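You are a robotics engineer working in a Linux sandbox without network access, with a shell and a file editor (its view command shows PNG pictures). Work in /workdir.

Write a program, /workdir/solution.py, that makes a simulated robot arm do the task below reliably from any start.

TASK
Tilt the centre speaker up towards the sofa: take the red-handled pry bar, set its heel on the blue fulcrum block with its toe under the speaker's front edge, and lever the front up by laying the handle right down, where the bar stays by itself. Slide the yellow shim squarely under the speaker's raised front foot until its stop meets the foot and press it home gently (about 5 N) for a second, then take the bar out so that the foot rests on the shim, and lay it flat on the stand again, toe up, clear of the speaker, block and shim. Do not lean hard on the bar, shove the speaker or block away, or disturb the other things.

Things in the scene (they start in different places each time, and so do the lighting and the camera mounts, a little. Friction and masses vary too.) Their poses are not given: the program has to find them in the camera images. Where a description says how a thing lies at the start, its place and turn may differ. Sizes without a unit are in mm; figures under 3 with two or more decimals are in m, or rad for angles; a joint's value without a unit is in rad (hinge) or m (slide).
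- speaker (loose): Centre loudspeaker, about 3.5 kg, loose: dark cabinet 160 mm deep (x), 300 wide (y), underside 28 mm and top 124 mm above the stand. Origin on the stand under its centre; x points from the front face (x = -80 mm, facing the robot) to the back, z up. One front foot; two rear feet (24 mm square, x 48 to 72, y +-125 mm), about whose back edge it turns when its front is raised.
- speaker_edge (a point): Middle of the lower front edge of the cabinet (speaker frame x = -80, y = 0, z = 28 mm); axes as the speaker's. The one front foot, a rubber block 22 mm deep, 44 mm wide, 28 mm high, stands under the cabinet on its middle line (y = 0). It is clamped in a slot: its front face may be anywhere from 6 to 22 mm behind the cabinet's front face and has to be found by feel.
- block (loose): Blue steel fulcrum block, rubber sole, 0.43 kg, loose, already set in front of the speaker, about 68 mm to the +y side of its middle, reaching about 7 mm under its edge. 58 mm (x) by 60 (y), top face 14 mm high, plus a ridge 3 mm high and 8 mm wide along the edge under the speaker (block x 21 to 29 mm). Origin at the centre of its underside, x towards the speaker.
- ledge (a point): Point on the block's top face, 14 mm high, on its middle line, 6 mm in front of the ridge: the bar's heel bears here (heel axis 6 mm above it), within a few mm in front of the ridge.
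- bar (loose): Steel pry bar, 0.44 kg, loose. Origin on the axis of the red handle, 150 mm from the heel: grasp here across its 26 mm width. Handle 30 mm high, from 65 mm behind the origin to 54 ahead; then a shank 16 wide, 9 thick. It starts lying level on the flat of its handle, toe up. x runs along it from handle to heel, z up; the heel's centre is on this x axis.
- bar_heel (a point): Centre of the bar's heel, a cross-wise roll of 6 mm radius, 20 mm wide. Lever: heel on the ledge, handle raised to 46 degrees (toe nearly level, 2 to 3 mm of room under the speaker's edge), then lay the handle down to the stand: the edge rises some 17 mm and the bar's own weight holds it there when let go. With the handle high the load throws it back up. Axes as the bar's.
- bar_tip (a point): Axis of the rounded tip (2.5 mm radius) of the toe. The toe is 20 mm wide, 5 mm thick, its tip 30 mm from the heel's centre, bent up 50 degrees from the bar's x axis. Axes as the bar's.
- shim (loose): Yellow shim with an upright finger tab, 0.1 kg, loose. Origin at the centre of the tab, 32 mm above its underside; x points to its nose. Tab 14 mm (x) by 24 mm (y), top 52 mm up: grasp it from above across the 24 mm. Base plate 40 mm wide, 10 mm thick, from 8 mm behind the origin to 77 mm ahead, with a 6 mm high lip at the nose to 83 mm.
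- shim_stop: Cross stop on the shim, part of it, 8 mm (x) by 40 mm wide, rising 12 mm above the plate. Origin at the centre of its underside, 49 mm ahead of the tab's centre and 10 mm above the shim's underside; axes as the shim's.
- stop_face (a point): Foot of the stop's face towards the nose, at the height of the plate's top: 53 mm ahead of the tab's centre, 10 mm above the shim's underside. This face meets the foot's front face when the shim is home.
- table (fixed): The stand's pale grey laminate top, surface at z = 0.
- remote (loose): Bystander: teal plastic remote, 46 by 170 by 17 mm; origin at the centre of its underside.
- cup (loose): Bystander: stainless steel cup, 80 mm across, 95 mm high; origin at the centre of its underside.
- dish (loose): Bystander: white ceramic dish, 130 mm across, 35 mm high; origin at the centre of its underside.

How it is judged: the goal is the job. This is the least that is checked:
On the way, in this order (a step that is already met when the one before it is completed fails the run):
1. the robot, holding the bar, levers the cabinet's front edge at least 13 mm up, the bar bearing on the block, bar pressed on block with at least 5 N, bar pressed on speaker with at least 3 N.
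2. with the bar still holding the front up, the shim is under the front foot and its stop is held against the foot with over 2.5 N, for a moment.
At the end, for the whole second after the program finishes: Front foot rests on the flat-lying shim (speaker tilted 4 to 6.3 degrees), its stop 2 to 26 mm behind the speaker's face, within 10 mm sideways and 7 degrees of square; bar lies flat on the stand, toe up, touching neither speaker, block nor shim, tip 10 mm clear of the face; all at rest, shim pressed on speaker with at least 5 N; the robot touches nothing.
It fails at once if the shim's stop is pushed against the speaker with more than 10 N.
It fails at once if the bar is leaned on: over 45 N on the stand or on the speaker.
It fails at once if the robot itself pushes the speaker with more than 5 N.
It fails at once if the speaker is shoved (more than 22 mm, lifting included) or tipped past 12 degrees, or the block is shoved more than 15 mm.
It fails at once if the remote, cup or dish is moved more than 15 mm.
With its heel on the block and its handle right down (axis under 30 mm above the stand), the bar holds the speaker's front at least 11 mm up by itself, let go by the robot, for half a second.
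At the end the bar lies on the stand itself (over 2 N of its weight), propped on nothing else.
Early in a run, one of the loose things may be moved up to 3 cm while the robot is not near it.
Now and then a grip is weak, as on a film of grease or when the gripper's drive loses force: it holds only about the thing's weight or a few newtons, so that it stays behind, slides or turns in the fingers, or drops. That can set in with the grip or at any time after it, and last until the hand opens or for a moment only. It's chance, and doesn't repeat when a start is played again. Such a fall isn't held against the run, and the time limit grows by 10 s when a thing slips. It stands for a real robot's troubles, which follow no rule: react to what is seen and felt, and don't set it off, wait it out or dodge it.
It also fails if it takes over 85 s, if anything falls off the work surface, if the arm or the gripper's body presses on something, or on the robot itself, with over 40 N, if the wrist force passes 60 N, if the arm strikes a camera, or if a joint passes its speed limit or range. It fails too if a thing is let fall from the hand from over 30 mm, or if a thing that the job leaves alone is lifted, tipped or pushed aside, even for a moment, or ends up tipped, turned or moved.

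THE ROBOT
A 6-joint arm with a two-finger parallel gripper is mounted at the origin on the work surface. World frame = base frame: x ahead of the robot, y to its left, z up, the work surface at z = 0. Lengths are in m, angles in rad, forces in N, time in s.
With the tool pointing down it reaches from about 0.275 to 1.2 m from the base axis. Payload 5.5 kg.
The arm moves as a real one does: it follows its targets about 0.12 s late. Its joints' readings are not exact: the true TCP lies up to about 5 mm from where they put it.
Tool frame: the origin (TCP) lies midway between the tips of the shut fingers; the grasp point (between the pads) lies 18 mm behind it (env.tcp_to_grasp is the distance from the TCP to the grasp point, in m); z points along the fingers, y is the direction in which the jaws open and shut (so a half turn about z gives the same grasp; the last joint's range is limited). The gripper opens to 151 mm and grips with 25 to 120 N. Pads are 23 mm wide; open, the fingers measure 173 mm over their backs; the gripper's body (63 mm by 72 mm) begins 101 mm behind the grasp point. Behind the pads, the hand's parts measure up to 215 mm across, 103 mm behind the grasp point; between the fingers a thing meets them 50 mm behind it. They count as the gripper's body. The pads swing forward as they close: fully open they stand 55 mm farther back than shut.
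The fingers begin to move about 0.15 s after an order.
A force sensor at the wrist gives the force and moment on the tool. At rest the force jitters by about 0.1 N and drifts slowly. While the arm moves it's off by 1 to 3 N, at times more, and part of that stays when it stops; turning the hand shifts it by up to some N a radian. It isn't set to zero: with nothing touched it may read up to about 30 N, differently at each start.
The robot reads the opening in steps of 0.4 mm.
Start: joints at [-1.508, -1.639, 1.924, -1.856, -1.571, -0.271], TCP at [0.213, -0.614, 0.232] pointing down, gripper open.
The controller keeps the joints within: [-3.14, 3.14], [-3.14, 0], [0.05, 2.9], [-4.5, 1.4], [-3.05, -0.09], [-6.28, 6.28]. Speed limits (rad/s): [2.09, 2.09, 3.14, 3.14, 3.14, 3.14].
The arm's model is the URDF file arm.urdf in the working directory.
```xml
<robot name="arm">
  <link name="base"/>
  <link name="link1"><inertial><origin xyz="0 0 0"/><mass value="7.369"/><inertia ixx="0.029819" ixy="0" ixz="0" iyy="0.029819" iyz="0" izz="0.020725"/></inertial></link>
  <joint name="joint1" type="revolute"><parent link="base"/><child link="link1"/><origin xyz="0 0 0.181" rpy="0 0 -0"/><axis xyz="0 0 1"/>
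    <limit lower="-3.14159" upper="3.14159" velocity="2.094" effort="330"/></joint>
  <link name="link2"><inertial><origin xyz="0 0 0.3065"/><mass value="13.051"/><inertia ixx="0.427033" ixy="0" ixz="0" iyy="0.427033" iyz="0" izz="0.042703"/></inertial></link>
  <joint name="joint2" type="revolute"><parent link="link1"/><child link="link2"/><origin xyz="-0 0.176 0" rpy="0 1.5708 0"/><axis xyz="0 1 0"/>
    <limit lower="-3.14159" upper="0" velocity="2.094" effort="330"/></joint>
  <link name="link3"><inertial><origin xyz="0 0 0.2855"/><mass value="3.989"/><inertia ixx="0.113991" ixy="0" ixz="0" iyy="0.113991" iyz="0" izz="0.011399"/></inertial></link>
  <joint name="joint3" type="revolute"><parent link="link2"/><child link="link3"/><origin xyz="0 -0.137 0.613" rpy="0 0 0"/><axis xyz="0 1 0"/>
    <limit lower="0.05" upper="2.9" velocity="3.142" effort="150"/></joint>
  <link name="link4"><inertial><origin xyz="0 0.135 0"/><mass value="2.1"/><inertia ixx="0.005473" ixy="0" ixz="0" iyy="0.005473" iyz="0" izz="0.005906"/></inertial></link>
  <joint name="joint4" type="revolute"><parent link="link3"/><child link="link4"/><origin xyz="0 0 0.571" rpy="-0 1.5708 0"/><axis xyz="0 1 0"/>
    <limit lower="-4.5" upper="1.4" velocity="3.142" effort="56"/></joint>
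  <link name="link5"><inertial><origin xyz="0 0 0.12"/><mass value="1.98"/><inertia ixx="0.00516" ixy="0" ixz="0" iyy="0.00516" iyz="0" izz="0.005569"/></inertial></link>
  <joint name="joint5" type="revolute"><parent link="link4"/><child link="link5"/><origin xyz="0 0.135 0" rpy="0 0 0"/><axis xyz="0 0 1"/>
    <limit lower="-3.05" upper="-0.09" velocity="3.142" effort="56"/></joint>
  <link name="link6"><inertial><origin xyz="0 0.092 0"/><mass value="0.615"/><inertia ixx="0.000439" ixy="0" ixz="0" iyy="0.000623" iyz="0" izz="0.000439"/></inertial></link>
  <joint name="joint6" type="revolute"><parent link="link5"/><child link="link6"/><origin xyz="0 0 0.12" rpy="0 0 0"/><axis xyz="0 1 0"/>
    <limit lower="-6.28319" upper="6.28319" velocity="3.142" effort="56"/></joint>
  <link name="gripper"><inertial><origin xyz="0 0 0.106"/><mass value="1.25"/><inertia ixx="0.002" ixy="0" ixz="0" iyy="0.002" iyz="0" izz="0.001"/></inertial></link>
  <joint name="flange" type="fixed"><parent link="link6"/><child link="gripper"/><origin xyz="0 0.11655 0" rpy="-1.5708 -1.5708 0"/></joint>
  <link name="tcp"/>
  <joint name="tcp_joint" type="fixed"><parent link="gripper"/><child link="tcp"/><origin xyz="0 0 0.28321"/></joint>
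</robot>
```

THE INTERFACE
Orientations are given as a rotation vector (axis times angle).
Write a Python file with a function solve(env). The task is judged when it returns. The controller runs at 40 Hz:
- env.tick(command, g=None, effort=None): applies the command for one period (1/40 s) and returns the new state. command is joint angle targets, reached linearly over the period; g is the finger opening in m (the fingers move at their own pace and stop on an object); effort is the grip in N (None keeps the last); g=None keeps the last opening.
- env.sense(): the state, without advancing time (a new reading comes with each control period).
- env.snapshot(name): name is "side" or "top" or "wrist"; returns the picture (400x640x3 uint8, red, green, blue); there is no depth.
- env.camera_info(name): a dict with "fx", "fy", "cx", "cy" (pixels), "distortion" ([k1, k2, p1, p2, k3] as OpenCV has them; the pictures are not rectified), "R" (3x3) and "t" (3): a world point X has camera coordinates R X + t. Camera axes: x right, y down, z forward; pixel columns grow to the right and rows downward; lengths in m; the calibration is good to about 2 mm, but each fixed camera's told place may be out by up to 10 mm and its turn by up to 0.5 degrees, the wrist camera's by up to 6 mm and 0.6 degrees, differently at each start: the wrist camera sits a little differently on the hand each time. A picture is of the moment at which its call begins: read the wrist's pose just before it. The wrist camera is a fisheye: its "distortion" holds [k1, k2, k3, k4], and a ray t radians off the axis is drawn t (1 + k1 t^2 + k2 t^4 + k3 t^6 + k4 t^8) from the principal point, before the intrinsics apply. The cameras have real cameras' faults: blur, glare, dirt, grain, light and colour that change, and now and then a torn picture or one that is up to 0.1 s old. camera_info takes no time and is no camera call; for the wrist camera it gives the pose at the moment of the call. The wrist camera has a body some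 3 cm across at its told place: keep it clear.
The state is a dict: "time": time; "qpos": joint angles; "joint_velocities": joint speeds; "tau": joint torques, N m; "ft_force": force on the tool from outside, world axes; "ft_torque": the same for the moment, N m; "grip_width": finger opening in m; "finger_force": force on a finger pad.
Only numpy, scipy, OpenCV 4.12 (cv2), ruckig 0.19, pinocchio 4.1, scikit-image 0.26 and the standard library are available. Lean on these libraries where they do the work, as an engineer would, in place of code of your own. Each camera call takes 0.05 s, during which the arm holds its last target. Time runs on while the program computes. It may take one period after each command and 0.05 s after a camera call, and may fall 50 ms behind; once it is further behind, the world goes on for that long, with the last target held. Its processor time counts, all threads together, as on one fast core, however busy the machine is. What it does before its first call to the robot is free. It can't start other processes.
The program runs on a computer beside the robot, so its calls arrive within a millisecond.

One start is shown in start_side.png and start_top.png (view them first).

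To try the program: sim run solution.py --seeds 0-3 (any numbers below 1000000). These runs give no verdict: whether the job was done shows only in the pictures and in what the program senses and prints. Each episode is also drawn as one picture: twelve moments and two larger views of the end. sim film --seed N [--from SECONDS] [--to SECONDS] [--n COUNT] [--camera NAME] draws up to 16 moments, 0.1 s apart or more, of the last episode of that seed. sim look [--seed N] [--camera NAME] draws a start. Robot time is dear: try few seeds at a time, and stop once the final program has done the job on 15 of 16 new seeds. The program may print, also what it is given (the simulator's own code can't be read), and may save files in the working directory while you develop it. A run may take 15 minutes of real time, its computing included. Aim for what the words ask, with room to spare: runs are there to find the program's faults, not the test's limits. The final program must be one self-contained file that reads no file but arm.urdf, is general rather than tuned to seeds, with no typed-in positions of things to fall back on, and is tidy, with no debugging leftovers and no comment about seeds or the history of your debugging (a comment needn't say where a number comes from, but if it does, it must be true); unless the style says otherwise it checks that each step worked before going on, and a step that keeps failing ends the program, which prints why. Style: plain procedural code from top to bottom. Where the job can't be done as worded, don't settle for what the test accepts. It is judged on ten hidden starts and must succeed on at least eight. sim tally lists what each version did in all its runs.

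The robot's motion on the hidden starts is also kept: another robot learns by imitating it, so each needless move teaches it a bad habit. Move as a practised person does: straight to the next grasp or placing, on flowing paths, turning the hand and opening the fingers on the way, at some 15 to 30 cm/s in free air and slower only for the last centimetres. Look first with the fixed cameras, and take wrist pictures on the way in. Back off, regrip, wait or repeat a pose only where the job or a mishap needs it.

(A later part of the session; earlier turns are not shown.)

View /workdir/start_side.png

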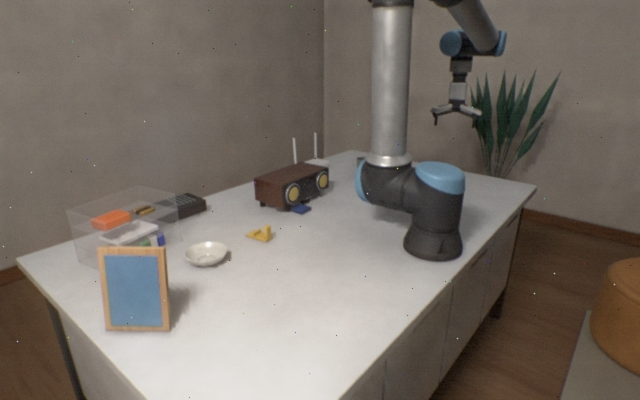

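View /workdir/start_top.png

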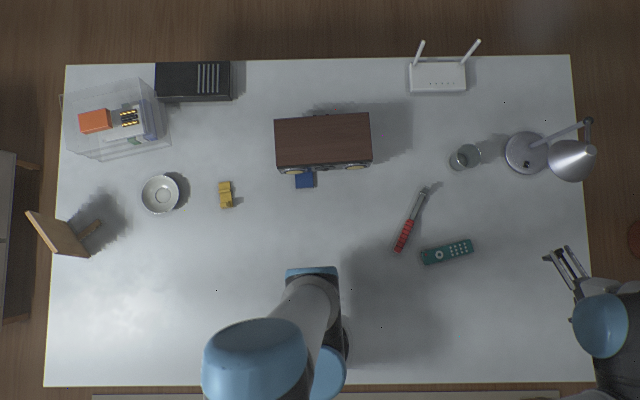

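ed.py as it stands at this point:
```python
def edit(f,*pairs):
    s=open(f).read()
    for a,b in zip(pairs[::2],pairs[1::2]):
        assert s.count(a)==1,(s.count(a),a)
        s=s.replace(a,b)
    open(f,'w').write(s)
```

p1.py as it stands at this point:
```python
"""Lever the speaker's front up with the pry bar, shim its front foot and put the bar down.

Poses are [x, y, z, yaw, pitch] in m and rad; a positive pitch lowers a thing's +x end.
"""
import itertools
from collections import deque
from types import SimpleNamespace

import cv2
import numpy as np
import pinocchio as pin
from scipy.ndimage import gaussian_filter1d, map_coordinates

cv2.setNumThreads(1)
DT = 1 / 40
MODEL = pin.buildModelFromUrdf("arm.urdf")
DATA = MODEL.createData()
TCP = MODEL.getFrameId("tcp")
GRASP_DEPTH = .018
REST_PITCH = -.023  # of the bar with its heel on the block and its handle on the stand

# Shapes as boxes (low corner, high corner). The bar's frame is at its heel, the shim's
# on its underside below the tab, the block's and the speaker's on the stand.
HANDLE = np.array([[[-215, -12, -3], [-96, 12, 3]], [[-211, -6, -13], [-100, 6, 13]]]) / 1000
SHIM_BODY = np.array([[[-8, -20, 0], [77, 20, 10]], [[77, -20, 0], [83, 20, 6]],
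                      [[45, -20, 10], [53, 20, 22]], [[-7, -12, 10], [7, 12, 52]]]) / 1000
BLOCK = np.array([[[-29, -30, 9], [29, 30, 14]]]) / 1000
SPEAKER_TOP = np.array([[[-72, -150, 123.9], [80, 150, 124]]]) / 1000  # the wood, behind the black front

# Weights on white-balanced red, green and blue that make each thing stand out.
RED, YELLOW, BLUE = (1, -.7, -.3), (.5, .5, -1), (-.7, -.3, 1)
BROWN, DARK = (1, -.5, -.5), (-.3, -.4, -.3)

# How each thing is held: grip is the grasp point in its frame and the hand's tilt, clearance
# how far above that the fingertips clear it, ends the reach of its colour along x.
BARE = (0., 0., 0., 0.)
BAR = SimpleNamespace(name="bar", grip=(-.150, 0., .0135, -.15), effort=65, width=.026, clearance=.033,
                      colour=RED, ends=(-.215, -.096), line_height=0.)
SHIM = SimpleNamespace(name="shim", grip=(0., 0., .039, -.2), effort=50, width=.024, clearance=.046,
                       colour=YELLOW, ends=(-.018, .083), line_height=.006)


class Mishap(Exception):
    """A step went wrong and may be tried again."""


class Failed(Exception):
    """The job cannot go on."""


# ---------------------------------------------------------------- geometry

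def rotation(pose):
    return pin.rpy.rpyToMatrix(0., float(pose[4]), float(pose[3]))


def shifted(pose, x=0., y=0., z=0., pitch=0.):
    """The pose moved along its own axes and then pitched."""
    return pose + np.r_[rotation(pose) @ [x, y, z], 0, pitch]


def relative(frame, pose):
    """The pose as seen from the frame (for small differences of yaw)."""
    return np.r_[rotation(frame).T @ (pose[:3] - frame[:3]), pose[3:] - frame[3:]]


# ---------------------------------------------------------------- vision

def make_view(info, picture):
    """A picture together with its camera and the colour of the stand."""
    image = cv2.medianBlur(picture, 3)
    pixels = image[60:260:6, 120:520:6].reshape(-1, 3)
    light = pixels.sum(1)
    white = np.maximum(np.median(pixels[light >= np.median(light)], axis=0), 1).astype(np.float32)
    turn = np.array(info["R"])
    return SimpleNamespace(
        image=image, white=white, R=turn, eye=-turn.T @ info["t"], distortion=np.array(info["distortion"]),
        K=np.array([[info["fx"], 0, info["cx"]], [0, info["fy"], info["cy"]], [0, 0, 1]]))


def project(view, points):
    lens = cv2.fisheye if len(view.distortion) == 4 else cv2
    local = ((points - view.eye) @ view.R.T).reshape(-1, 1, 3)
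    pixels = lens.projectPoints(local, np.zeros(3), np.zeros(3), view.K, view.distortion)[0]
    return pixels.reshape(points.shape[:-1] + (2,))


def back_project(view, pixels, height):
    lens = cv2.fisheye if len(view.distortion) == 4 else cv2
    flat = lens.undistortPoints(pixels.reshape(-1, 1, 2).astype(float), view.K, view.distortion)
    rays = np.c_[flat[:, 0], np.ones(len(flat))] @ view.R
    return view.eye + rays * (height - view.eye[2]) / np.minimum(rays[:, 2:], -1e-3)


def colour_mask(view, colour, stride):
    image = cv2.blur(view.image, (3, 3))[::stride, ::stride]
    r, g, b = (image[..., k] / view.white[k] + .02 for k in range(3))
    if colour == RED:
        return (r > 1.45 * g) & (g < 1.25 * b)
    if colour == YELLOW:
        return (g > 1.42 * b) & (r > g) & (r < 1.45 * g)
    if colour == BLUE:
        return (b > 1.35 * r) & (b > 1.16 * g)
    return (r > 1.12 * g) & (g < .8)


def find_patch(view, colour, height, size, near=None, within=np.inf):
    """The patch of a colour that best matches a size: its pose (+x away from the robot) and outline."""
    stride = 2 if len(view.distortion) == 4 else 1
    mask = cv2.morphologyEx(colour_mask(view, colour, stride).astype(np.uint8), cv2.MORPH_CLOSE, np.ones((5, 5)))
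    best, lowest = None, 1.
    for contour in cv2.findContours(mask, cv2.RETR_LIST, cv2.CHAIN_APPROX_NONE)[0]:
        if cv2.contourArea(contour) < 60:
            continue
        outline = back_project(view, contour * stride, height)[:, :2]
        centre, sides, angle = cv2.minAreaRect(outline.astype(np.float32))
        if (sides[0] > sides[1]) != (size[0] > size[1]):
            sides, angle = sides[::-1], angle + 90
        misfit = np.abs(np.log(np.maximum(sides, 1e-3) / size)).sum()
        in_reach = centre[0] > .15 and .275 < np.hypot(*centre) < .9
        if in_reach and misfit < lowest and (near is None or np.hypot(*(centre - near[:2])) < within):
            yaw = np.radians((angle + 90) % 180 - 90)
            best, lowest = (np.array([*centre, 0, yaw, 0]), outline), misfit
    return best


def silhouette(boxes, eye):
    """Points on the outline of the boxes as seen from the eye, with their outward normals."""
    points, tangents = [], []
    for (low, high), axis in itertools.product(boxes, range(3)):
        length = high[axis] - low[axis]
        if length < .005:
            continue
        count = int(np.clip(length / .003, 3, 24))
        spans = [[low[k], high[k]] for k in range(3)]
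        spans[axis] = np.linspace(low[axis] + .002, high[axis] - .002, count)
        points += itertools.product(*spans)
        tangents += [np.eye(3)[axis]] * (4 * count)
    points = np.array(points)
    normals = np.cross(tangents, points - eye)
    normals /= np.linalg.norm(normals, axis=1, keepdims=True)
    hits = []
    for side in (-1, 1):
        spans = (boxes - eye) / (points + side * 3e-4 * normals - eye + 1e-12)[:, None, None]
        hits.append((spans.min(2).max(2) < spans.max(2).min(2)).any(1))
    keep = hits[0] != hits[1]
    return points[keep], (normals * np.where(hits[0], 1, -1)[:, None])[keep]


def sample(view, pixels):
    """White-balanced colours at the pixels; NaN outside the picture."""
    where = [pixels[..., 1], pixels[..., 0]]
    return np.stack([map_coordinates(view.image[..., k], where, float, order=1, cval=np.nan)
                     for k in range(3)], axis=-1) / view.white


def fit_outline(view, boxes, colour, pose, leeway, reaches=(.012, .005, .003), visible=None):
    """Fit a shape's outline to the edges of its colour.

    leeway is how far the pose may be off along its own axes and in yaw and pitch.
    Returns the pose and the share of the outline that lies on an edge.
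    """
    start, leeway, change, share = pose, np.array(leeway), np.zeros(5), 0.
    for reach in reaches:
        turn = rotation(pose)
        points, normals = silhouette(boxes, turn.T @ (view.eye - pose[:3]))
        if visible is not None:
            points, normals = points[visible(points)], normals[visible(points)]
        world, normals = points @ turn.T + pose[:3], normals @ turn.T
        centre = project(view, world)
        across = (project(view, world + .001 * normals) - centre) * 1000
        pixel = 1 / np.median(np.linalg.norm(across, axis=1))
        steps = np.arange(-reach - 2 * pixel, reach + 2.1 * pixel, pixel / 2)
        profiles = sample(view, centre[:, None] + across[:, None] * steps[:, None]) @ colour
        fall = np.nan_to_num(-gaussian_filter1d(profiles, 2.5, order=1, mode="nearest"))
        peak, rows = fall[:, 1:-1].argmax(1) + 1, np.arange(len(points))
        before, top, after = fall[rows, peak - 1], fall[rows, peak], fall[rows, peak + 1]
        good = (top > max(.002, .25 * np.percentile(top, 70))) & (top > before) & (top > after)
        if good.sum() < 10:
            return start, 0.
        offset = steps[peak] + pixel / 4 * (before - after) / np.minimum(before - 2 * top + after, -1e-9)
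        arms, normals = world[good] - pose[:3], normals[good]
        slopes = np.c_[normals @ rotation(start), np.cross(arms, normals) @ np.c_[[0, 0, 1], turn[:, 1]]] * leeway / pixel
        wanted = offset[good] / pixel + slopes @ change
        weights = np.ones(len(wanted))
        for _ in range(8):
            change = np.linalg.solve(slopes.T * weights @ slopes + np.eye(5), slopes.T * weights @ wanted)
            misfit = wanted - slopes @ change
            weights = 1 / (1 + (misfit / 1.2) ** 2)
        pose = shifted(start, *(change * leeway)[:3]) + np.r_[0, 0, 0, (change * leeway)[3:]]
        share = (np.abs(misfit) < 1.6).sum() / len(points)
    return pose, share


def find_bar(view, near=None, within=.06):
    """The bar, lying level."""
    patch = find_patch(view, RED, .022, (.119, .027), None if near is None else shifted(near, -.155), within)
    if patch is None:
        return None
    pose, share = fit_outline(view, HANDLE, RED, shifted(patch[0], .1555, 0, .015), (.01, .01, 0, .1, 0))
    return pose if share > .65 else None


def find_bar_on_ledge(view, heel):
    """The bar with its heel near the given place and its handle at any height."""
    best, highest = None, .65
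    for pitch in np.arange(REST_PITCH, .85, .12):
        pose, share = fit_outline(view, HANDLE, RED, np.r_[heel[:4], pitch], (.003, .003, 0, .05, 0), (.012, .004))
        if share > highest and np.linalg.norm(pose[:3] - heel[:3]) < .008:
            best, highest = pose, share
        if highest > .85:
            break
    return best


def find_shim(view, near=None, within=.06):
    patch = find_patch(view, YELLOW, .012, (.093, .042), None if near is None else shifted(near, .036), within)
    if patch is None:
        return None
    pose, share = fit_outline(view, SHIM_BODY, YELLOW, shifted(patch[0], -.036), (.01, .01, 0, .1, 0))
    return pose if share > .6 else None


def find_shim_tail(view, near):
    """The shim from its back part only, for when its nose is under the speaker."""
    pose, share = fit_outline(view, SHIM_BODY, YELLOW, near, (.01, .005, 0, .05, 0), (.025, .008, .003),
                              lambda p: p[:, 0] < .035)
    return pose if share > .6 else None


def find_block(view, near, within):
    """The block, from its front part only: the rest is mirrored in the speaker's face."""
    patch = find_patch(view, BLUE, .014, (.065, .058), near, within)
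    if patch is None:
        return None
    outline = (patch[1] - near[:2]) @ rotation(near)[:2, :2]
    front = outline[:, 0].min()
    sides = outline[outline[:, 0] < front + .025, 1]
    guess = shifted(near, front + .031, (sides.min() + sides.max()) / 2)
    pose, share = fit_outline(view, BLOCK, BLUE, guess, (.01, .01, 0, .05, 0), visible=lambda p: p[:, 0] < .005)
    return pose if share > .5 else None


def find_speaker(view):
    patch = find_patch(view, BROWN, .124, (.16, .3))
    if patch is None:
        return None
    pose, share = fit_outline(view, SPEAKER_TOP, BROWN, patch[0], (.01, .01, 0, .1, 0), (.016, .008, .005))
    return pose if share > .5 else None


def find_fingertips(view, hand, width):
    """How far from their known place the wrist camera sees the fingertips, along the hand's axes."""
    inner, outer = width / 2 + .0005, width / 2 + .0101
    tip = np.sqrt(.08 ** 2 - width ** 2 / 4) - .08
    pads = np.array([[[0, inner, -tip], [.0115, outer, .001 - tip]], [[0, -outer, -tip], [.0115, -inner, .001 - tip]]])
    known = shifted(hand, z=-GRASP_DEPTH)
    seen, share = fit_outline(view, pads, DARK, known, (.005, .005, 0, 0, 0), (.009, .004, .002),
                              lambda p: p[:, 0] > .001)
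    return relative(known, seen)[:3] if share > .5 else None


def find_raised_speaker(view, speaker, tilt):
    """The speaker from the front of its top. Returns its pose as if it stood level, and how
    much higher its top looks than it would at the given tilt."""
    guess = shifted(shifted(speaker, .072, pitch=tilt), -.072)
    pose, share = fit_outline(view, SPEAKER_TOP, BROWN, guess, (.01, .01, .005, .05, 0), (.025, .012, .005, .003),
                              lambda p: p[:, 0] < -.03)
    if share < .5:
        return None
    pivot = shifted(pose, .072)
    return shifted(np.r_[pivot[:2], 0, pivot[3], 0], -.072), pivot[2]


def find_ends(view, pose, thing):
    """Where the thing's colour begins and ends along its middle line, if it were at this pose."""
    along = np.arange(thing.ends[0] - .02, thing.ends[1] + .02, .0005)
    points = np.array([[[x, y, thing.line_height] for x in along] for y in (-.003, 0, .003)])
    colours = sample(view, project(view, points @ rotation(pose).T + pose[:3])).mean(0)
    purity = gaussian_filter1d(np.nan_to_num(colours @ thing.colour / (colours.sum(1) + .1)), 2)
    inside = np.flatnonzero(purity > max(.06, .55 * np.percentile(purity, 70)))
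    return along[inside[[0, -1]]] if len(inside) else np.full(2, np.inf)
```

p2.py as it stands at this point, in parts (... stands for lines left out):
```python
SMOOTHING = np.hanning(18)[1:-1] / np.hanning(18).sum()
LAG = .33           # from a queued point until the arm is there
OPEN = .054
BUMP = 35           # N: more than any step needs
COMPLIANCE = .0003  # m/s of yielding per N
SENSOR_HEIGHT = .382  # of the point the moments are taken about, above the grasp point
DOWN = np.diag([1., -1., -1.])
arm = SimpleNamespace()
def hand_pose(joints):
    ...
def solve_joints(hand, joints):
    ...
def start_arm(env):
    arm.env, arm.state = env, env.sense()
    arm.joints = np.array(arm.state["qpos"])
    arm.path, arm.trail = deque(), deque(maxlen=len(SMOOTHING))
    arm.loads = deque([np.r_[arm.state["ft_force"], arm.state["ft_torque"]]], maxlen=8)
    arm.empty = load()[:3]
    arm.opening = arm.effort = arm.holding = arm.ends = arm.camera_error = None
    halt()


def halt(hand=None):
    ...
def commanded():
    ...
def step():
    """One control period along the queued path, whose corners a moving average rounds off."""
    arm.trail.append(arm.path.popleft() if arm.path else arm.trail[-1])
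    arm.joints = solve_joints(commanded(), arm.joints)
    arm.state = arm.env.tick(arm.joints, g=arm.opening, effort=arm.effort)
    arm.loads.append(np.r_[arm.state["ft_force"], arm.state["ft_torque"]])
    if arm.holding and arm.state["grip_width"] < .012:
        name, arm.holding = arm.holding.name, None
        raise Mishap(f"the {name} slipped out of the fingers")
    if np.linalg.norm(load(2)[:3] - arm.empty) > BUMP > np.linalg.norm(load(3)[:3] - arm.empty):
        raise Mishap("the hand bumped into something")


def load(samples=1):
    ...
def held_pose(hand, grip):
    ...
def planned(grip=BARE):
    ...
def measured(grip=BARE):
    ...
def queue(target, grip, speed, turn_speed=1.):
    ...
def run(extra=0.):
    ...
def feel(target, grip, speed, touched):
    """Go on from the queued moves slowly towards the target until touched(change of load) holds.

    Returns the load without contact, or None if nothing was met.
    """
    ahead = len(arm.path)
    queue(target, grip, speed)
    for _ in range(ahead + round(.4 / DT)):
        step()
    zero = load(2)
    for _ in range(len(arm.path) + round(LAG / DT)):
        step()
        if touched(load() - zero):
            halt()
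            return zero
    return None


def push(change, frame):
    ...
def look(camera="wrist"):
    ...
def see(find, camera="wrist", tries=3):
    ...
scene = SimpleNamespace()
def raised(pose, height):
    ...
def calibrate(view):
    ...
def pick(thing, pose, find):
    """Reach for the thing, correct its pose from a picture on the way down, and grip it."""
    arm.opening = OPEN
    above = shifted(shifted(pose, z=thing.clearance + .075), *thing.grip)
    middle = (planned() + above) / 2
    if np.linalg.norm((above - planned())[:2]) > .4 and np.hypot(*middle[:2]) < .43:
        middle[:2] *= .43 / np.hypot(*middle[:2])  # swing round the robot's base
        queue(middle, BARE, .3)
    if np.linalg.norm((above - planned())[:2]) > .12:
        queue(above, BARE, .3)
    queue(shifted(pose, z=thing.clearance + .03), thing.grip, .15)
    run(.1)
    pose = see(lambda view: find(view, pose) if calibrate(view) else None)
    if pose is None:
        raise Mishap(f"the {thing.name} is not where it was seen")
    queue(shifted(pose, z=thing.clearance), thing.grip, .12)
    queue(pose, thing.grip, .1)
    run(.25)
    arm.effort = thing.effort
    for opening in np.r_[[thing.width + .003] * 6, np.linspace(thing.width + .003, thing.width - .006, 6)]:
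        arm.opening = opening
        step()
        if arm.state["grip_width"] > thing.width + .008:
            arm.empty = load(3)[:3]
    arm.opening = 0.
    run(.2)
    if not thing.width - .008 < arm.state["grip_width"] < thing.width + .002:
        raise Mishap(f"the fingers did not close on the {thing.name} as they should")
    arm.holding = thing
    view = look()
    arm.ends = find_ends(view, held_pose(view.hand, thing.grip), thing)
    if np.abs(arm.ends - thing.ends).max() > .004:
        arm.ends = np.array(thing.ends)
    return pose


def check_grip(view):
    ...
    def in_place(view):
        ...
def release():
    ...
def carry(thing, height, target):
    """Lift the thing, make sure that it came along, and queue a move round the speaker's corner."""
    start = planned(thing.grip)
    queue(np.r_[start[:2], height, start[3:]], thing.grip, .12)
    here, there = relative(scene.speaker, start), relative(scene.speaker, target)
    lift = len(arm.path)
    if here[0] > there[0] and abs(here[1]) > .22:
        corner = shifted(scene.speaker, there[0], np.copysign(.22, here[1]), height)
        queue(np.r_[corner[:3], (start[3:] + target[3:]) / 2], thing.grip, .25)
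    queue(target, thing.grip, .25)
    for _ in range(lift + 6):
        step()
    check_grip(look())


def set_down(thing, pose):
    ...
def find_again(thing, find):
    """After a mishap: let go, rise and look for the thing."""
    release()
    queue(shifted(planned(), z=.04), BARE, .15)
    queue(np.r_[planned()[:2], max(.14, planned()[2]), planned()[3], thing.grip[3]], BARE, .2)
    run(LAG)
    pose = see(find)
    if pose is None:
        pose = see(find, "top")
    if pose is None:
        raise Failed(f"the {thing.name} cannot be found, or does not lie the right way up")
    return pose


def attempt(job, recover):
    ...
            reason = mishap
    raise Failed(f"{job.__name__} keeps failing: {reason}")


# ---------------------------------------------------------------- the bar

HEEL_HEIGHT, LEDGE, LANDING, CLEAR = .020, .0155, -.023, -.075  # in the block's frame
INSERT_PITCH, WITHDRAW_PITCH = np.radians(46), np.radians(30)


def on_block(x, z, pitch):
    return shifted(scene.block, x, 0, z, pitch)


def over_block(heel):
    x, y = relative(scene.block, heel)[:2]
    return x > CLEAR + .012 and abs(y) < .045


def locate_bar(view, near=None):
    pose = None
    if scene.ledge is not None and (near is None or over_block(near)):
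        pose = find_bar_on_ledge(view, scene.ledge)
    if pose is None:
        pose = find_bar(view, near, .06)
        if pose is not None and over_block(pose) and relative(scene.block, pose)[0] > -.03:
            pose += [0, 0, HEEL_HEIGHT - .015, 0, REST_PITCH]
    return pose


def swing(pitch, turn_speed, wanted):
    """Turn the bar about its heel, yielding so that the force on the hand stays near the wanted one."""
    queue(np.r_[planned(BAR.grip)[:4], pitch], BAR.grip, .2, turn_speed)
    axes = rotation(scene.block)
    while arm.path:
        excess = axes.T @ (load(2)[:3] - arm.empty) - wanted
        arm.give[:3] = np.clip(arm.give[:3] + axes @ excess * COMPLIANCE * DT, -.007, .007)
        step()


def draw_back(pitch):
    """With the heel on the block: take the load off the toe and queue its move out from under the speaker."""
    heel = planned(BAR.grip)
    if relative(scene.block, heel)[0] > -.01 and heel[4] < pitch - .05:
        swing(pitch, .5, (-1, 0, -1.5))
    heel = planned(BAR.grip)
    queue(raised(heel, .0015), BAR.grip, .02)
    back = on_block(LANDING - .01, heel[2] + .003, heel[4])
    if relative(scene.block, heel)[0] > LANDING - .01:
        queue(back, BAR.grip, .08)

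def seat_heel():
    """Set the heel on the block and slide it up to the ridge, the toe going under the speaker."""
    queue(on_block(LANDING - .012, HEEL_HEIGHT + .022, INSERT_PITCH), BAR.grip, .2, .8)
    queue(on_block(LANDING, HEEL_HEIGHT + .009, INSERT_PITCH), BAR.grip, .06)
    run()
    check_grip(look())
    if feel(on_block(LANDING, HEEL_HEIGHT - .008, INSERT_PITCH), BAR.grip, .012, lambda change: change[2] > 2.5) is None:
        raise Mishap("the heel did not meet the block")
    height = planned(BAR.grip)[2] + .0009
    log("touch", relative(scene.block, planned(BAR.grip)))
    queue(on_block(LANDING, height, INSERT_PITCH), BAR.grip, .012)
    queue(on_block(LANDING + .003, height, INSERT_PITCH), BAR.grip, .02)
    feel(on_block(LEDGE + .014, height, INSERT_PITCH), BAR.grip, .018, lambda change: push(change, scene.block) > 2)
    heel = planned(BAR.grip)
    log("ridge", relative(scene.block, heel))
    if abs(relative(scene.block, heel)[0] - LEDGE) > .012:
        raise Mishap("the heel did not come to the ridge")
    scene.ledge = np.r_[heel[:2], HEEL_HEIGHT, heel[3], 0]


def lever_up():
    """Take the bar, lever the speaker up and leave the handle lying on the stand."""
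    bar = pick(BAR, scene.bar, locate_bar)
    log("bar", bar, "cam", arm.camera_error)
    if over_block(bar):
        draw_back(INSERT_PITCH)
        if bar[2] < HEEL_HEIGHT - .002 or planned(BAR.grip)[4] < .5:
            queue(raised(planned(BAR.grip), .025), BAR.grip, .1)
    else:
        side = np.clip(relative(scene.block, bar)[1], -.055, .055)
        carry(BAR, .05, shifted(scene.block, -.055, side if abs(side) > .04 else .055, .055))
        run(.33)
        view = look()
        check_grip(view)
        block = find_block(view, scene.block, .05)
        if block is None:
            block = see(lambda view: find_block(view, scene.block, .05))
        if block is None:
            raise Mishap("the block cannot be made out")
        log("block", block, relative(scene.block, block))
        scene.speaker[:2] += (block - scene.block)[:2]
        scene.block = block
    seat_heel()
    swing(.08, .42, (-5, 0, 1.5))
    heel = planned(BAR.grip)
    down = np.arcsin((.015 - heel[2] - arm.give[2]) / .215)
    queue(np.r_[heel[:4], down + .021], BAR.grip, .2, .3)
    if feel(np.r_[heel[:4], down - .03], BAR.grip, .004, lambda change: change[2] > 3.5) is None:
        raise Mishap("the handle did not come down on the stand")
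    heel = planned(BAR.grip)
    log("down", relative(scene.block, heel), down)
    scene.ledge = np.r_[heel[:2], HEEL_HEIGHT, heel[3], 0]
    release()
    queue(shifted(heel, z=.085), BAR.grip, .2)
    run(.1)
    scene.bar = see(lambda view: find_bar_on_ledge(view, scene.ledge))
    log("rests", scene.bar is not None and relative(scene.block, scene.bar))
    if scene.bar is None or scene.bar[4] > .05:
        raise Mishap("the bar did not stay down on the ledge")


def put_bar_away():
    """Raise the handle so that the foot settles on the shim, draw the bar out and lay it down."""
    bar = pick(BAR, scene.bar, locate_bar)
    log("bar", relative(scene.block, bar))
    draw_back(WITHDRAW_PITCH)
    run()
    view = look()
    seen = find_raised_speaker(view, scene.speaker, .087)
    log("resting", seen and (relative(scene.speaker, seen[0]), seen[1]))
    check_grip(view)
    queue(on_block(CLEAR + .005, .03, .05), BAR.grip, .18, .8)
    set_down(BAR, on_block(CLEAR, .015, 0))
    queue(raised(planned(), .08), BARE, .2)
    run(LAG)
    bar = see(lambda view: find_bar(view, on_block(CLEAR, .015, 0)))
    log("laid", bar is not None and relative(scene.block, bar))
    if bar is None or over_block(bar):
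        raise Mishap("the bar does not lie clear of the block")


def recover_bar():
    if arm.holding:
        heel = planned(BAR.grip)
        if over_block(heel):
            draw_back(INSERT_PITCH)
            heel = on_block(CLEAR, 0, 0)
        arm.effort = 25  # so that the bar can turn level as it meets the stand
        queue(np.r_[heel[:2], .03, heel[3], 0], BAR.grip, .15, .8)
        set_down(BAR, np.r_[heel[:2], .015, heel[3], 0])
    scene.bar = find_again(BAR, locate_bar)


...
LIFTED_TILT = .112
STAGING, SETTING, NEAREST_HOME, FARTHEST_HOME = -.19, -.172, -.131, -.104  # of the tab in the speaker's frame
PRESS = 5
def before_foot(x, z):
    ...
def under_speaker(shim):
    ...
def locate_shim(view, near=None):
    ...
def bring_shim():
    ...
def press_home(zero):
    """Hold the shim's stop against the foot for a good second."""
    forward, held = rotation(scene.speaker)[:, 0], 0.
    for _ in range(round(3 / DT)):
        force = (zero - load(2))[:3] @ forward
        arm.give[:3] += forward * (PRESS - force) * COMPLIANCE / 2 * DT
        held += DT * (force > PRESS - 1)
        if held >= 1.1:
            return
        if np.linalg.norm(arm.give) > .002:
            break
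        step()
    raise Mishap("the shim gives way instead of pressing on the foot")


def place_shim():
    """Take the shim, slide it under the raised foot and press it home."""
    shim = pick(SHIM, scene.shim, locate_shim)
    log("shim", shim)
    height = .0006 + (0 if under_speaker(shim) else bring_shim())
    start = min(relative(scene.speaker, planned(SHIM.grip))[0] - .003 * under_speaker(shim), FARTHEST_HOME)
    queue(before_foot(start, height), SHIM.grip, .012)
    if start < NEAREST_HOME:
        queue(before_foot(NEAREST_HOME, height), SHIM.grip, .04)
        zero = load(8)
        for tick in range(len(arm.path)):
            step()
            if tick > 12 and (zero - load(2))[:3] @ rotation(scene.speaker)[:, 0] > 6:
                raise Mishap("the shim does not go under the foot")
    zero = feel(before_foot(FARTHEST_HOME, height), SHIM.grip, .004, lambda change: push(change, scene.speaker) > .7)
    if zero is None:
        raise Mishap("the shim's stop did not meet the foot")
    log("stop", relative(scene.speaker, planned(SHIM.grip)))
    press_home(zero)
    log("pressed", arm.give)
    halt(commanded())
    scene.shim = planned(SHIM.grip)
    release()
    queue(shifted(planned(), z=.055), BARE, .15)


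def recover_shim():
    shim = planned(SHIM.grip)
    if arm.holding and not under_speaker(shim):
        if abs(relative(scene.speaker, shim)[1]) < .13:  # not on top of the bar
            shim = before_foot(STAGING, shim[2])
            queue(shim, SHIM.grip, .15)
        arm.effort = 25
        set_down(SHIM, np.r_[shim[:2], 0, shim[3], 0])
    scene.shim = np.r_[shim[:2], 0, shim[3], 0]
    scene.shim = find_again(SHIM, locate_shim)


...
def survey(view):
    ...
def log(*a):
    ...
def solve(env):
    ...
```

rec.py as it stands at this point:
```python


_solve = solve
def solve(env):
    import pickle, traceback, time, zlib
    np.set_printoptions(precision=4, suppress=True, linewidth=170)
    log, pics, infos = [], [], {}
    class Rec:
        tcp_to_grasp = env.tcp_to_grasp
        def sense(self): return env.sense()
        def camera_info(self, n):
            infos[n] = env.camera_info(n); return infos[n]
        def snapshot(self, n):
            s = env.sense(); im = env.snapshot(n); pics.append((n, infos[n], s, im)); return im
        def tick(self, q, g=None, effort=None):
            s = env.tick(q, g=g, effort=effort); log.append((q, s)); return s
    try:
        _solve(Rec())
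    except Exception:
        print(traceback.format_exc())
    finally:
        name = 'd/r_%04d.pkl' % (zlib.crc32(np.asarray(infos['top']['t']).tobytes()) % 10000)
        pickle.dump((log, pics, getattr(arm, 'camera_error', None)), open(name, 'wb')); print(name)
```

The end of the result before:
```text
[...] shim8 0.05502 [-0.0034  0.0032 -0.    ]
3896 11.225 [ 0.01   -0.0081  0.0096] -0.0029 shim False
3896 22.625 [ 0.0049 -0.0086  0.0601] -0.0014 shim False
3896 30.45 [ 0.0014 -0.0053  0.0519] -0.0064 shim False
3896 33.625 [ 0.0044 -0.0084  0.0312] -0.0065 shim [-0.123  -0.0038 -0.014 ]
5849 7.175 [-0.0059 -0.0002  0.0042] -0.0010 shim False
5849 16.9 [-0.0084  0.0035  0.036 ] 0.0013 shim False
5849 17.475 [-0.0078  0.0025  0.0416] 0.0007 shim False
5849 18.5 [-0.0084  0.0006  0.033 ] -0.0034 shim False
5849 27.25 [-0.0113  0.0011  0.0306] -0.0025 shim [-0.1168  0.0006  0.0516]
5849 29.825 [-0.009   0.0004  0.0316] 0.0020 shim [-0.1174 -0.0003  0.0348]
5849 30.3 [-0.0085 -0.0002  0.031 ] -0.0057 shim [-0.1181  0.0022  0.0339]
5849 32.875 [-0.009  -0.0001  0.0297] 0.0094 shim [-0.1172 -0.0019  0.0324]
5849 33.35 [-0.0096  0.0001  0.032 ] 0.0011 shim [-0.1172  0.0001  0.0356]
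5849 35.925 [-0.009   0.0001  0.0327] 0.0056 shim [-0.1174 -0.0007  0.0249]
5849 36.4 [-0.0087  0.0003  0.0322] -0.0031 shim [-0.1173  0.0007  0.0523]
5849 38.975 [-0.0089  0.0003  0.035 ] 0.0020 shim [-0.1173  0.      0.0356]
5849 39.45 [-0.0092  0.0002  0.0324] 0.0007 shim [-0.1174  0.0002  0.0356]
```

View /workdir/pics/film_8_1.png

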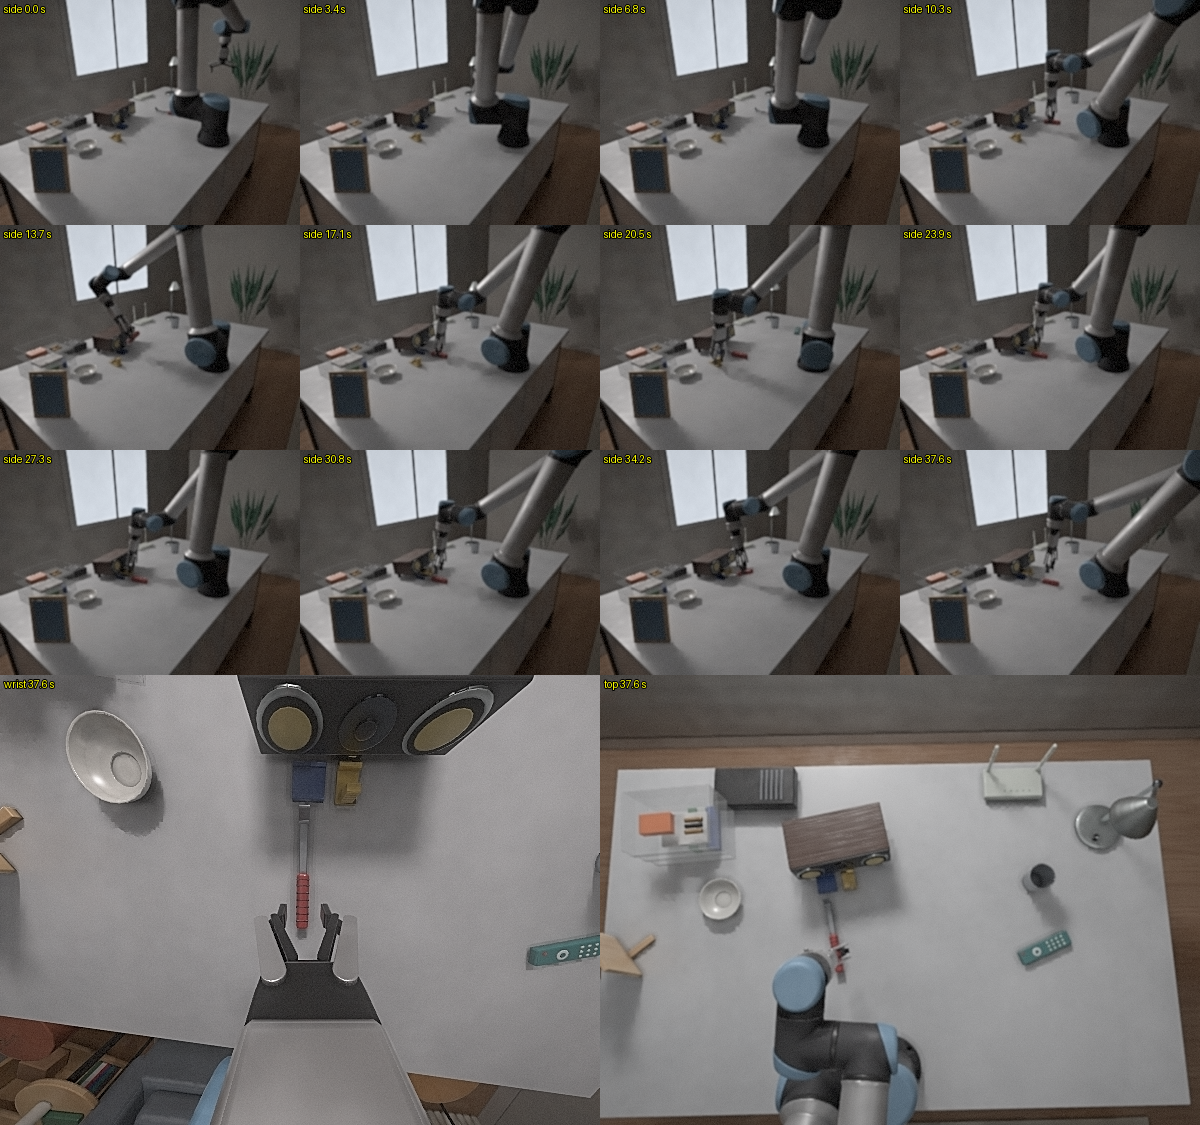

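```bash
cd /workdir; python3 - <<'E'
from ed import edit
edit('p1.py','grip=(-.150, 0., .0135, -.15), effort=65','aim=(-.150, 0., .0135, -.15), effort=60','grip=(0., 0., .039, -.2)','aim=(0., 0., .039, -.2)',
"# How each thing is held: grip is the grasp point in its frame and the hand's tilt, clearance\n# how far above that the fingertips clear it, ends the reach of its colour along x.",
"# How each thing is held. A grip is the grasp point in the thing's frame and the hand's tilt; aim is\n# the grip wanted. The fingertips clear the thing at clearance above it; its colour lies between ends.")
edit('p2.py',
'''    ahead = len(arm.path)
    queue(target, grip, speed)
    for _ in range(ahead + round(.4 / DT)):
        step()
    zero = load(2)
    for _ in range(len(arm.path) + round(LAG / DT)):
        step()
        if touched(load() - zero):
            halt()
            return zero
    return None
''','''    slow_from = len(arm.path) + round(.4 / DT)
    queue(target, grip, speed)
    zero = load(2)
    for tick in range(len(arm.path) + round(LAG / DT)):
        step()
        if touched((load() - zero) / (3 if tick <= slow_from else 1)):  # the sensor is noisier at speed
            halt()
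            return zero
        if tick == slow_from:
            zero = load(2)
    return None


def comply(frame, wanted, zero, axes=(1, 1, 1)):
    """Yield along the frame's axes so that the force on the hand tends to the wanted one; returns that force."""
    force = (load(2) - zero)[:3] @ rotation(frame)
    arm.give[:3] = np.clip(arm.give[:3] + rotation(frame) @ ((force - wanted) * axes) * COMPLIANCE * DT, -.007, .007)
    return force
''',
"    arm.empty = load()[:3]\n","    arm.empty = load()\n",
"    if np.linalg.norm(load(2)[:3] - arm.empty) > BUMP > np.linalg.norm(load(3)[:3] - arm.empty):","    before, now = (np.linalg.norm((arm.loads[k] - arm.empty)[:3]) for k in (-2, -1))\n    if now > BUMP >= before:",
"    arm.opening = OPEN\n    above","    arm.opening, thing.grip = OPEN, thing.aim\n    above",
"    run(.1)\n    pose = see(","    run(.2)\n    pose = see(",
'''    run(.25)
    arm.effort = thing.effort
    for opening in np.r_[[thing.width + .003] * 6, np.linspace(thing.width + .003, thing.width - .006, 6)]:
        arm.opening = opening
        step()
        if arm.state["grip_width"] > thing.width + .008:
            arm.empty = load(3)[:3]
    arm.opening = 0.
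    run(.2)
''','''    run(.2)
    arm.opening, arm.effort = thing.width + .002, thing.effort
    run(.15)
    for squeeze in np.linspace(0, 1, 9):
        arm.opening = thing.width + .002 - .007 * squeeze
        arm.give[2] = .0006 * np.clip(2 * squeeze - .6, 0, 1)  # the pads swing down as they squeeze
        step()
        if arm.state["grip_width"] > thing.width + .006:
            arm.empty = load(2)
    arm.opening = 0.
    run(.15)
    halt(commanded())
''',
'''    arm.ends = find_ends(view, held_pose(view.hand, thing.grip), thing)
    if np.abs(arm.ends - thing.ends).max() > .004:
        arm.ends = np.array(thing.ends)
    return pose
''','''    shift = find_ends(view, held_pose(view.hand, thing.grip), thing) - thing.ends
    log("held", shift * 1000)
    if not (np.abs(shift).max() < .015 and np.ptp(shift) < .007):
        shift = np.zeros(2)
    thing.grip = (thing.aim[0] - shift[1],) + thing.aim[1:]
    arm.ends = thing.ends + shift - shift[1]
    return pose
''',
"range(lift + 6)","range(lift + 9)",
'''def swing(pitch, turn_speed, wanted):
    """Turn the bar about its heel, yielding so that the force on the hand stays near the wanted one."""
    queue(np.r_[planned(BAR.grip)[:4], pitch], BAR.grip, .2, turn_speed)
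    axes = rotation(scene.block)
    while arm.path:
        excess = axes.T @ (load(2)[:3] - arm.empty) - wanted
        arm.give[:3] = np.clip(arm.give[:3] + axes @ excess * COMPLIANCE * DT, -.007, .007)
        step()


def draw_back(pitch):
    """With the heel on the block: take the load off the toe and queue its move out from under the speaker."""
    heel = planned(BAR.grip)
    if relative(scene.block, heel)[0] > -.01 and heel[4] < pitch - .05:
        swing(pitch, .5, (-1, 0, -1.5))
''','''def swing(pitch, wanted, retreat=0.):
    """Turn the bar about its heel, yielding so that the force on the hand stays near the wanted one.

    The heel is drawn back by retreat per radian meanwhile.
    """
    heel = planned(BAR.grip)
    slide = -retreat * (pitch - heel[4]) * rotation(scene.block)[:, 0]
    queue(np.r_[heel[:3] + slide, heel[3], pitch], BAR.grip, .2, .45)
    while arm.path:
        comply(scene.block, wanted, arm.empty, (not retreat, 1, 1))
        step()


def draw_back(pitch, retreat=0.):
    """With the heel on the block: take the load off the toe and queue its move out from under the speaker."""
    heel = planned(BAR.grip)
    if relative(scene.block, heel)[0] > -.01 and heel[4] < pitch - .05:
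        swing(pitch, (-1, 0, -1.5), retreat)
''',
"np.radians(46), np.radians(30)","np.radians(46), np.radians(27)\nTOE_ADVANCE = .03  # m per radian that the toe would slide under the speaker as the handle leaves the stand",
"HEEL_HEIGHT + .022, INSERT","HEEL_HEIGHT + .025, INSERT","HEEL_HEIGHT + .009, INSERT","HEEL_HEIGHT + .011, INSERT",
"BAR.grip, .012, lambda change: change[2] > 2.5) is None:","BAR.grip, .015, lambda change: change[2] > 2.5) is None:",
'''    log("touch", relative(scene.block, planned(BAR.grip)))
''','''    log("touch", relative(scene.block, planned(BAR.grip)))
    if height > HEEL_HEIGHT + .009:
        raise Mishap("the heel met the block too early, so the bar has sagged in the fingers")
''',
"swing(.08, .42, (-5, 0, 1.5))","swing(.08, (-5, 0, 1.5))",
"shifted(scene.block, -.055, side if abs(side) > .04 else .055, .055)","shifted(scene.block, -.05, side if abs(side) > .04 else .055, .058)",
'''    bar = pick(BAR, scene.bar, locate_bar)
    log("bar", relative(scene.block, bar))
    draw_back(WITHDRAW_PITCH)
''','''    if lies_clear(scene.bar):
        return
    bar = pick(BAR, scene.bar, locate_bar)
    log("bar", relative(scene.block, bar))
    draw_back(WITHDRAW_PITCH, TOE_ADVANCE)
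''',
"    if bar is None or over_block(bar):\n        raise Mishap(\"the bar does not","    if bar is None or not lies_clear(bar):\n        raise Mishap(\"the bar does not",
'''def over_block(heel):
    x, y = relative(scene.block, heel)[:2]
    return x > CLEAR + .012 and abs(y) < .045
''','''def lies_clear(heel):
    return relative(scene.block, heel)[0] < CLEAR + .014


def over_block(heel):
    return not lies_clear(heel) and abs(relative(scene.block, heel)[1]) < .045
''',
"        arm.effort = 25  # so that the bar can turn level as it meets the stand\n","","        arm.effort = 25\n","",
'''    forward, held = rotation(scene.speaker)[:, 0], 0.
    for _ in range(round(3 / DT)):
        force = (zero - load(2))[:3] @ forward
        arm.give[:3] += forward * (PRESS - force) * COMPLIANCE / 2 * DT
        held += DT * (force > PRESS - 1)
''','''    held = 0.
    for _ in range(round(3 / DT)):
        force = comply(scene.speaker, (-PRESS, 0, 1), zero)
        held += DT * (-force[0] > PRESS - 1)
''',
'''    if start < NEAREST_HOME:
        queue(before_foot(NEAREST_HOME, height), SHIM.grip, .04)
        zero = load(8)
        for tick in range(len(arm.path)):
            step()
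            if tick > 12 and (zero - load(2))[:3] @ rotation(scene.speaker)[:, 0] > 6:
                raise Mishap("the shim does not go under the foot")
    zero = feel(before_foot(FARTHEST_HOME, height), SHIM.grip, .004,''','''    queue(before_foot(max(start, NEAREST_HOME), height), SHIM.grip, .045)
    for _ in range(max(len(arm.path), round(.4 / DT))):
        step()
        if (arm.empty - load(2))[:3] @ rotation(scene.speaker)[:, 0] > 7:
            raise Mishap("the shim does not go under the foot")
    zero = feel(before_foot(FARTHEST_HOME, height), SHIM.grip, .0055,''',
)
edit('rec.py',"        _solve(Rec())\n",'''        _solve(Rec())
        t_end = arm.state['time']
        halt(); arm.holding = None
        queue(shifted(scene.speaker, -.185, 0, .12, -.2), BARE, .25); run(.6)
        v = look(); sp = find_raised_speaker(v, scene.speaker, .087)
        sh = fit_outline(v, SHIM_BODY, YELLOW, scene.shim, (.01, .01, 0, .1, 0), (.012, .005, .003), lambda p: p[:, 0] < .045)
        r = relative(sp[0], sh[0])
        print('END %.1fs stop behind face %.1f side %.1f yaw %.1f deg (fit %.2f) top dz %.1f; speaker moved since' % (t_end, r[0] * 1e3 + 133, r[1] * 1e3, np.degrees(r[3]), sh[1], sp[1] * 1e3), relative(scene.speaker, sp[0])[[0, 1, 3]])
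''')
E
sed -i 's/S.BAR.grip/S.BAR.aim/; s/).grip if/).aim if/' tab.py
cat p1.py p2.py rec.py > dev.py; sim run dev.py --seeds 2-5
```

```text
seed 2: ran (34.95 s)
  peaks (forces smoothed over 0.04 s; joint_speed as a share of its limit): {'wrist_N': 22.4, 'joint_speed': 0.42}
  printed:
      4.78 held [-1.  1.]
      4.78 bar [ 0.5493  0.113   0.015  -0.4205  0.    ] cam [-0.0047 -0.0024 -0.    ]
      5.35 ends [-0.5  0. ]
      5.90 ends [0. 0.]
      5.90 block [ 0.577  -0.0151  0.     -0.1983  0.    ] [-0.0055 -0.0036  0.      0.0033  0.    ]
      7.30 ends [-3.5 -0.5]
      8.18 touch [-0.0232  0.      0.023   0.0001  0.8031]
      10.53 ridge [0.0117 0.     0.0237 0.     0.8032]
      13.35 down [ 0.0101 -0.      0.0225 -0.0001 -0.0328] -0.042497263081170286
      14.12 rests [ 0.0094 -0.001   0.02   -0.0153 -0.023 ]
      17.15 held [-0.5  0.5]
      17.15 shim [ 0.4251 -0.2083  0.     -0.2441  0.    ]
      17.80 ends [ 0.  -0.5]
      18.75 ends [ 0. -1.]
      18.75 speaker [-0.0039  0.0041  0.      0.0337  0.    ] -0.003725563393733862
      19.88 touch [-0.1721  0.      0.0006 -0.0001  0.0002]
      23.15 stop [-0.1204  0.      0.001  -0.      0.0003]
      25.20 pressed [ 0.0009 -0.0003  0.0006  0.      0.    ]
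      28.20 held [-1.5  0.5]
      28.20 bar [ 0.0093 -0.001   0.02   -0.0155 -0.023 ]
      29.82 resting (array([-0.0044,  0.0002,  0.    , -0.0024,  0.    ]), np.float64(-0.0010473305695392681))
      29.82 ends [ 0.  -0.5]
      32.30 laid [-0.076   0.0004  0.015  -0.0047  0.    ]
    Done: the speaker rests on the shim and the bar lies on the stand.
    END 32.3s stop behind face 16.5 side 0.7 yaw 0.6 deg (fit 0.93) top dz -0.8; speaker moved since [-0.0031 -0.0005 -0.0019]
    d/r_5849.pkl
seed 3: ran (36.6 s)
  peaks (forces smoothed over 0.04 s; joint_speed as a share of its limit): {'wrist_N': 20.02, 'joint_speed': 0.39}
  printed:
      4.88 held [-2.  1.]
      4.88 bar [0.5785 0.2179 0.015  0.0683 0.    ] cam [-0.001  -0.0003  0.    ]
      5.45 ends [0.  0.5]
      5.92 ends [0.  0.5]
      5.92 block [0.6368 0.0913 0.     0.0006 0.    ] [ 0.0032  0.008   0.     -0.0163  0.    ]
      7.33 ends [-2.5  0.5]
      8.22 touch [-0.0232  0.      0.0226 -0.      0.8032]
      10.47 ridge [0.0104 0.     0.0233 0.     0.8032]
      13.30 down [ 0.0093  0.0001  0.022  -0.0001 -0.0298] -0.03921507979086982
      14.07 rests [ 0.0081  0.0001  0.02   -0.0034 -0.023 ]
      17.57 held [-1.5  0. ]
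      17.57 shim [ 0.4251 -0.3081  0.      0.3486  0.    ]
      18.23 ends [ 0.  -0.5]
      20.00 ends [0. 0.]
      20.00 speaker [-0.0029  0.0022  0.      0.0264  0.    ] 0.0027442613567379114
      21.15 touch [-0.172   0.      0.0005  0.      0.    ]
      24.98 stop [-0.1173  0.      0.001  -0.      0.0003]
      26.82 pressed [0.0007 0.0001 0.0003 0.     0.    ]
      29.85 held [-2.5  0.5]
      29.85 bar [ 0.0085  0.0008  0.02   -0.0027 -0.023 ]
      31.45 resting (array([-0.0019,  0.    ,  0.    , -0.0066,  0.    ]), np.float64(-0.0005619500373692469))
      31.45 ends [0.  0.5]
      33.95 laid [-0.0762  0.0005  0.015  -0.0016  0.    ]
    Done: the speaker rests on the shim and the bar lies on the stand.
    END 34.0s stop behind face 18.4 side 2.2 yaw -1.3 deg (fit 1.00) top dz 1.4; speaker moved since [-0.0017  0.0003 -0.0004]
    d/r_6933.pkl
seed 4: ran (35.65 s)
  peaks (forces smoothed over 0.04 s; joint_speed as a share of its limit): {'wrist_N': 18.74, 'joint_speed': 0.31}
  printed:
      3.27 held [1. 0.]
      3.27 bar [ 0.5878 -0.3642  0.015  -0.3092  0.    ] cam [ 0.0018 -0.0006 -0.    ]
      3.85 ends [-0.5  0. ]
      5.55 ends [0. 0.]
      5.55 block [ 0.6541  0.0516  0.     -0.1969  0.    ] [ 0.0067  0.0067  0.     -0.0072  0.    ]
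      6.95 ends [-1.   0.5]
      7.83 touch [-0.0233  0.      0.023   0.0001  0.8033]
      10.32 ridge [0.0145 0.     0.0237 0.     0.8031]
      13.20 down [ 0.0133  0.0001  0.0218  0.0001 -0.0314] -0.03980176168203467
      13.97 rests [ 0.012   0.0002  0.02   -0.0053 -0.023 ]
      17.05 held [4.  0.5]
      17.05 shim [ 0.5617  0.3684  0.     -0.1058  0.    ]
      17.70 ends [-0.5  0. ]
      19.52 ends [0. 0.]
      19.52 speaker [0.002  0.0012 0.     0.0455 0.    ] -0.005172658256616014
      20.77 touch [-0.172  -0.      0.0004 -0.     -0.0001]
      24.10 stop [-0.12    0.      0.0009 -0.      0.0002]
      25.80 pressed [ 0.0006 -0.0001  0.0005  0.      0.    ]
      28.82 held [2.5 1.5]
      28.82 bar [ 0.0118  0.0011  0.02   -0.0044 -0.023 ]
      30.48 resting (array([-0.0052,  0.0014,  0.    , -0.0101,  0.    ]), np.float64(-0.007117484274157626))
      30.48 ends [0.5 0. ]
      32.98 laid [-0.0766 -0.0002  0.015  -0.0055  0.    ]
    Done: the speaker rests on the shim and the bar lies on the stand.
    END 33.0s stop behind face 16.9 side 0.6 yaw 0.3 deg (fit 0.95) top dz -6.6; speaker moved since [-0.0017  0.0008 -0.0047]
    d/r_8272.pkl
seed 5: ran (35.35 s)
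  peaks (forces smoothed over 0.04 s; joint_speed as a share of its limit): {'wrist_N': 19.54, 'joint_speed': 0.43}
  printed:
      5.42 held [-0.5 -0.5]
      5.42 bar [ 0.521   0.3427  0.015  -0.0023  0.    ] cam [ 0.0047 -0.0022  0.    ]
      6.00 ends [0.5 0. ]
      6.67 ends [0.  0.5]
      6.67 block [ 0.6045  0.1602  0.     -0.1349  0.    ] [ 0.0016  0.003   0.     -0.027   0.    ]
      8.07 ends [-1.5  0.5]
      8.93 touch [-0.0232 -0.      0.0233 -0.      0.8031]
      11.40 ridge [0.0141 0.     0.024  0.     0.8031]
      14.28 down [ 0.0122 -0.      0.0227  0.0003 -0.0355] -0.043906519413584026
      15.07 rests [ 0.0125 -0.0002  0.02   -0.0012 -0.023 ]
      18.48 held [-2.5 -0.5]
      18.48 shim [ 0.4821 -0.2073  0.      0.2307  0.    ]
      19.12 ends [ 3. -2.]
      20.73 ends [ 3.5 -1. ]
      20.73 speaker [-0.0003  0.005   0.      0.0361  0.    ] -0.006090234673945882
      21.43 touch [-0.1731  0.0002  0.0049 -0.0034 -0.    ]
      24.02 stop [-0.1238 -0.      0.0057 -0.     -0.0004]
      25.50 pressed [ 0.0004 -0.0001  0.0003  0.      0.    ]
      28.52 held [0. 0.]
      28.52 bar [ 0.0123 -0.0007  0.02   -0.0052 -0.023 ]
      30.18 resting (array([-0.0087, -0.    ,  0.    ,  0.0024,  0.    ]), np.float64(-0.0045440727774678676))
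      30.18 ends [0. 0.]
      32.67 laid [-0.0752 -0.0006  0.015  -0.0018  0.    ]
    Done: the speaker rests on the shim and the bar lies on the stand.
    END 32.7s stop behind face 11.5 side 2.4 yaw -2.0 deg (fit 0.92) top dz -5.2; speaker moved since [-0.0035 -0.0008  0.0007]
    d/r_9572.pkl
seed 2 drawn, picture: /workdir/pics/film_12_2.png
seed 3 drawn, picture: /workdir/pics/film_12_3.png
seed 4 drawn, picture: /workdir/pics/film_12_4.png
seed 5 drawn, picture: /workdir/pics/film_12_5.png
4 run
```

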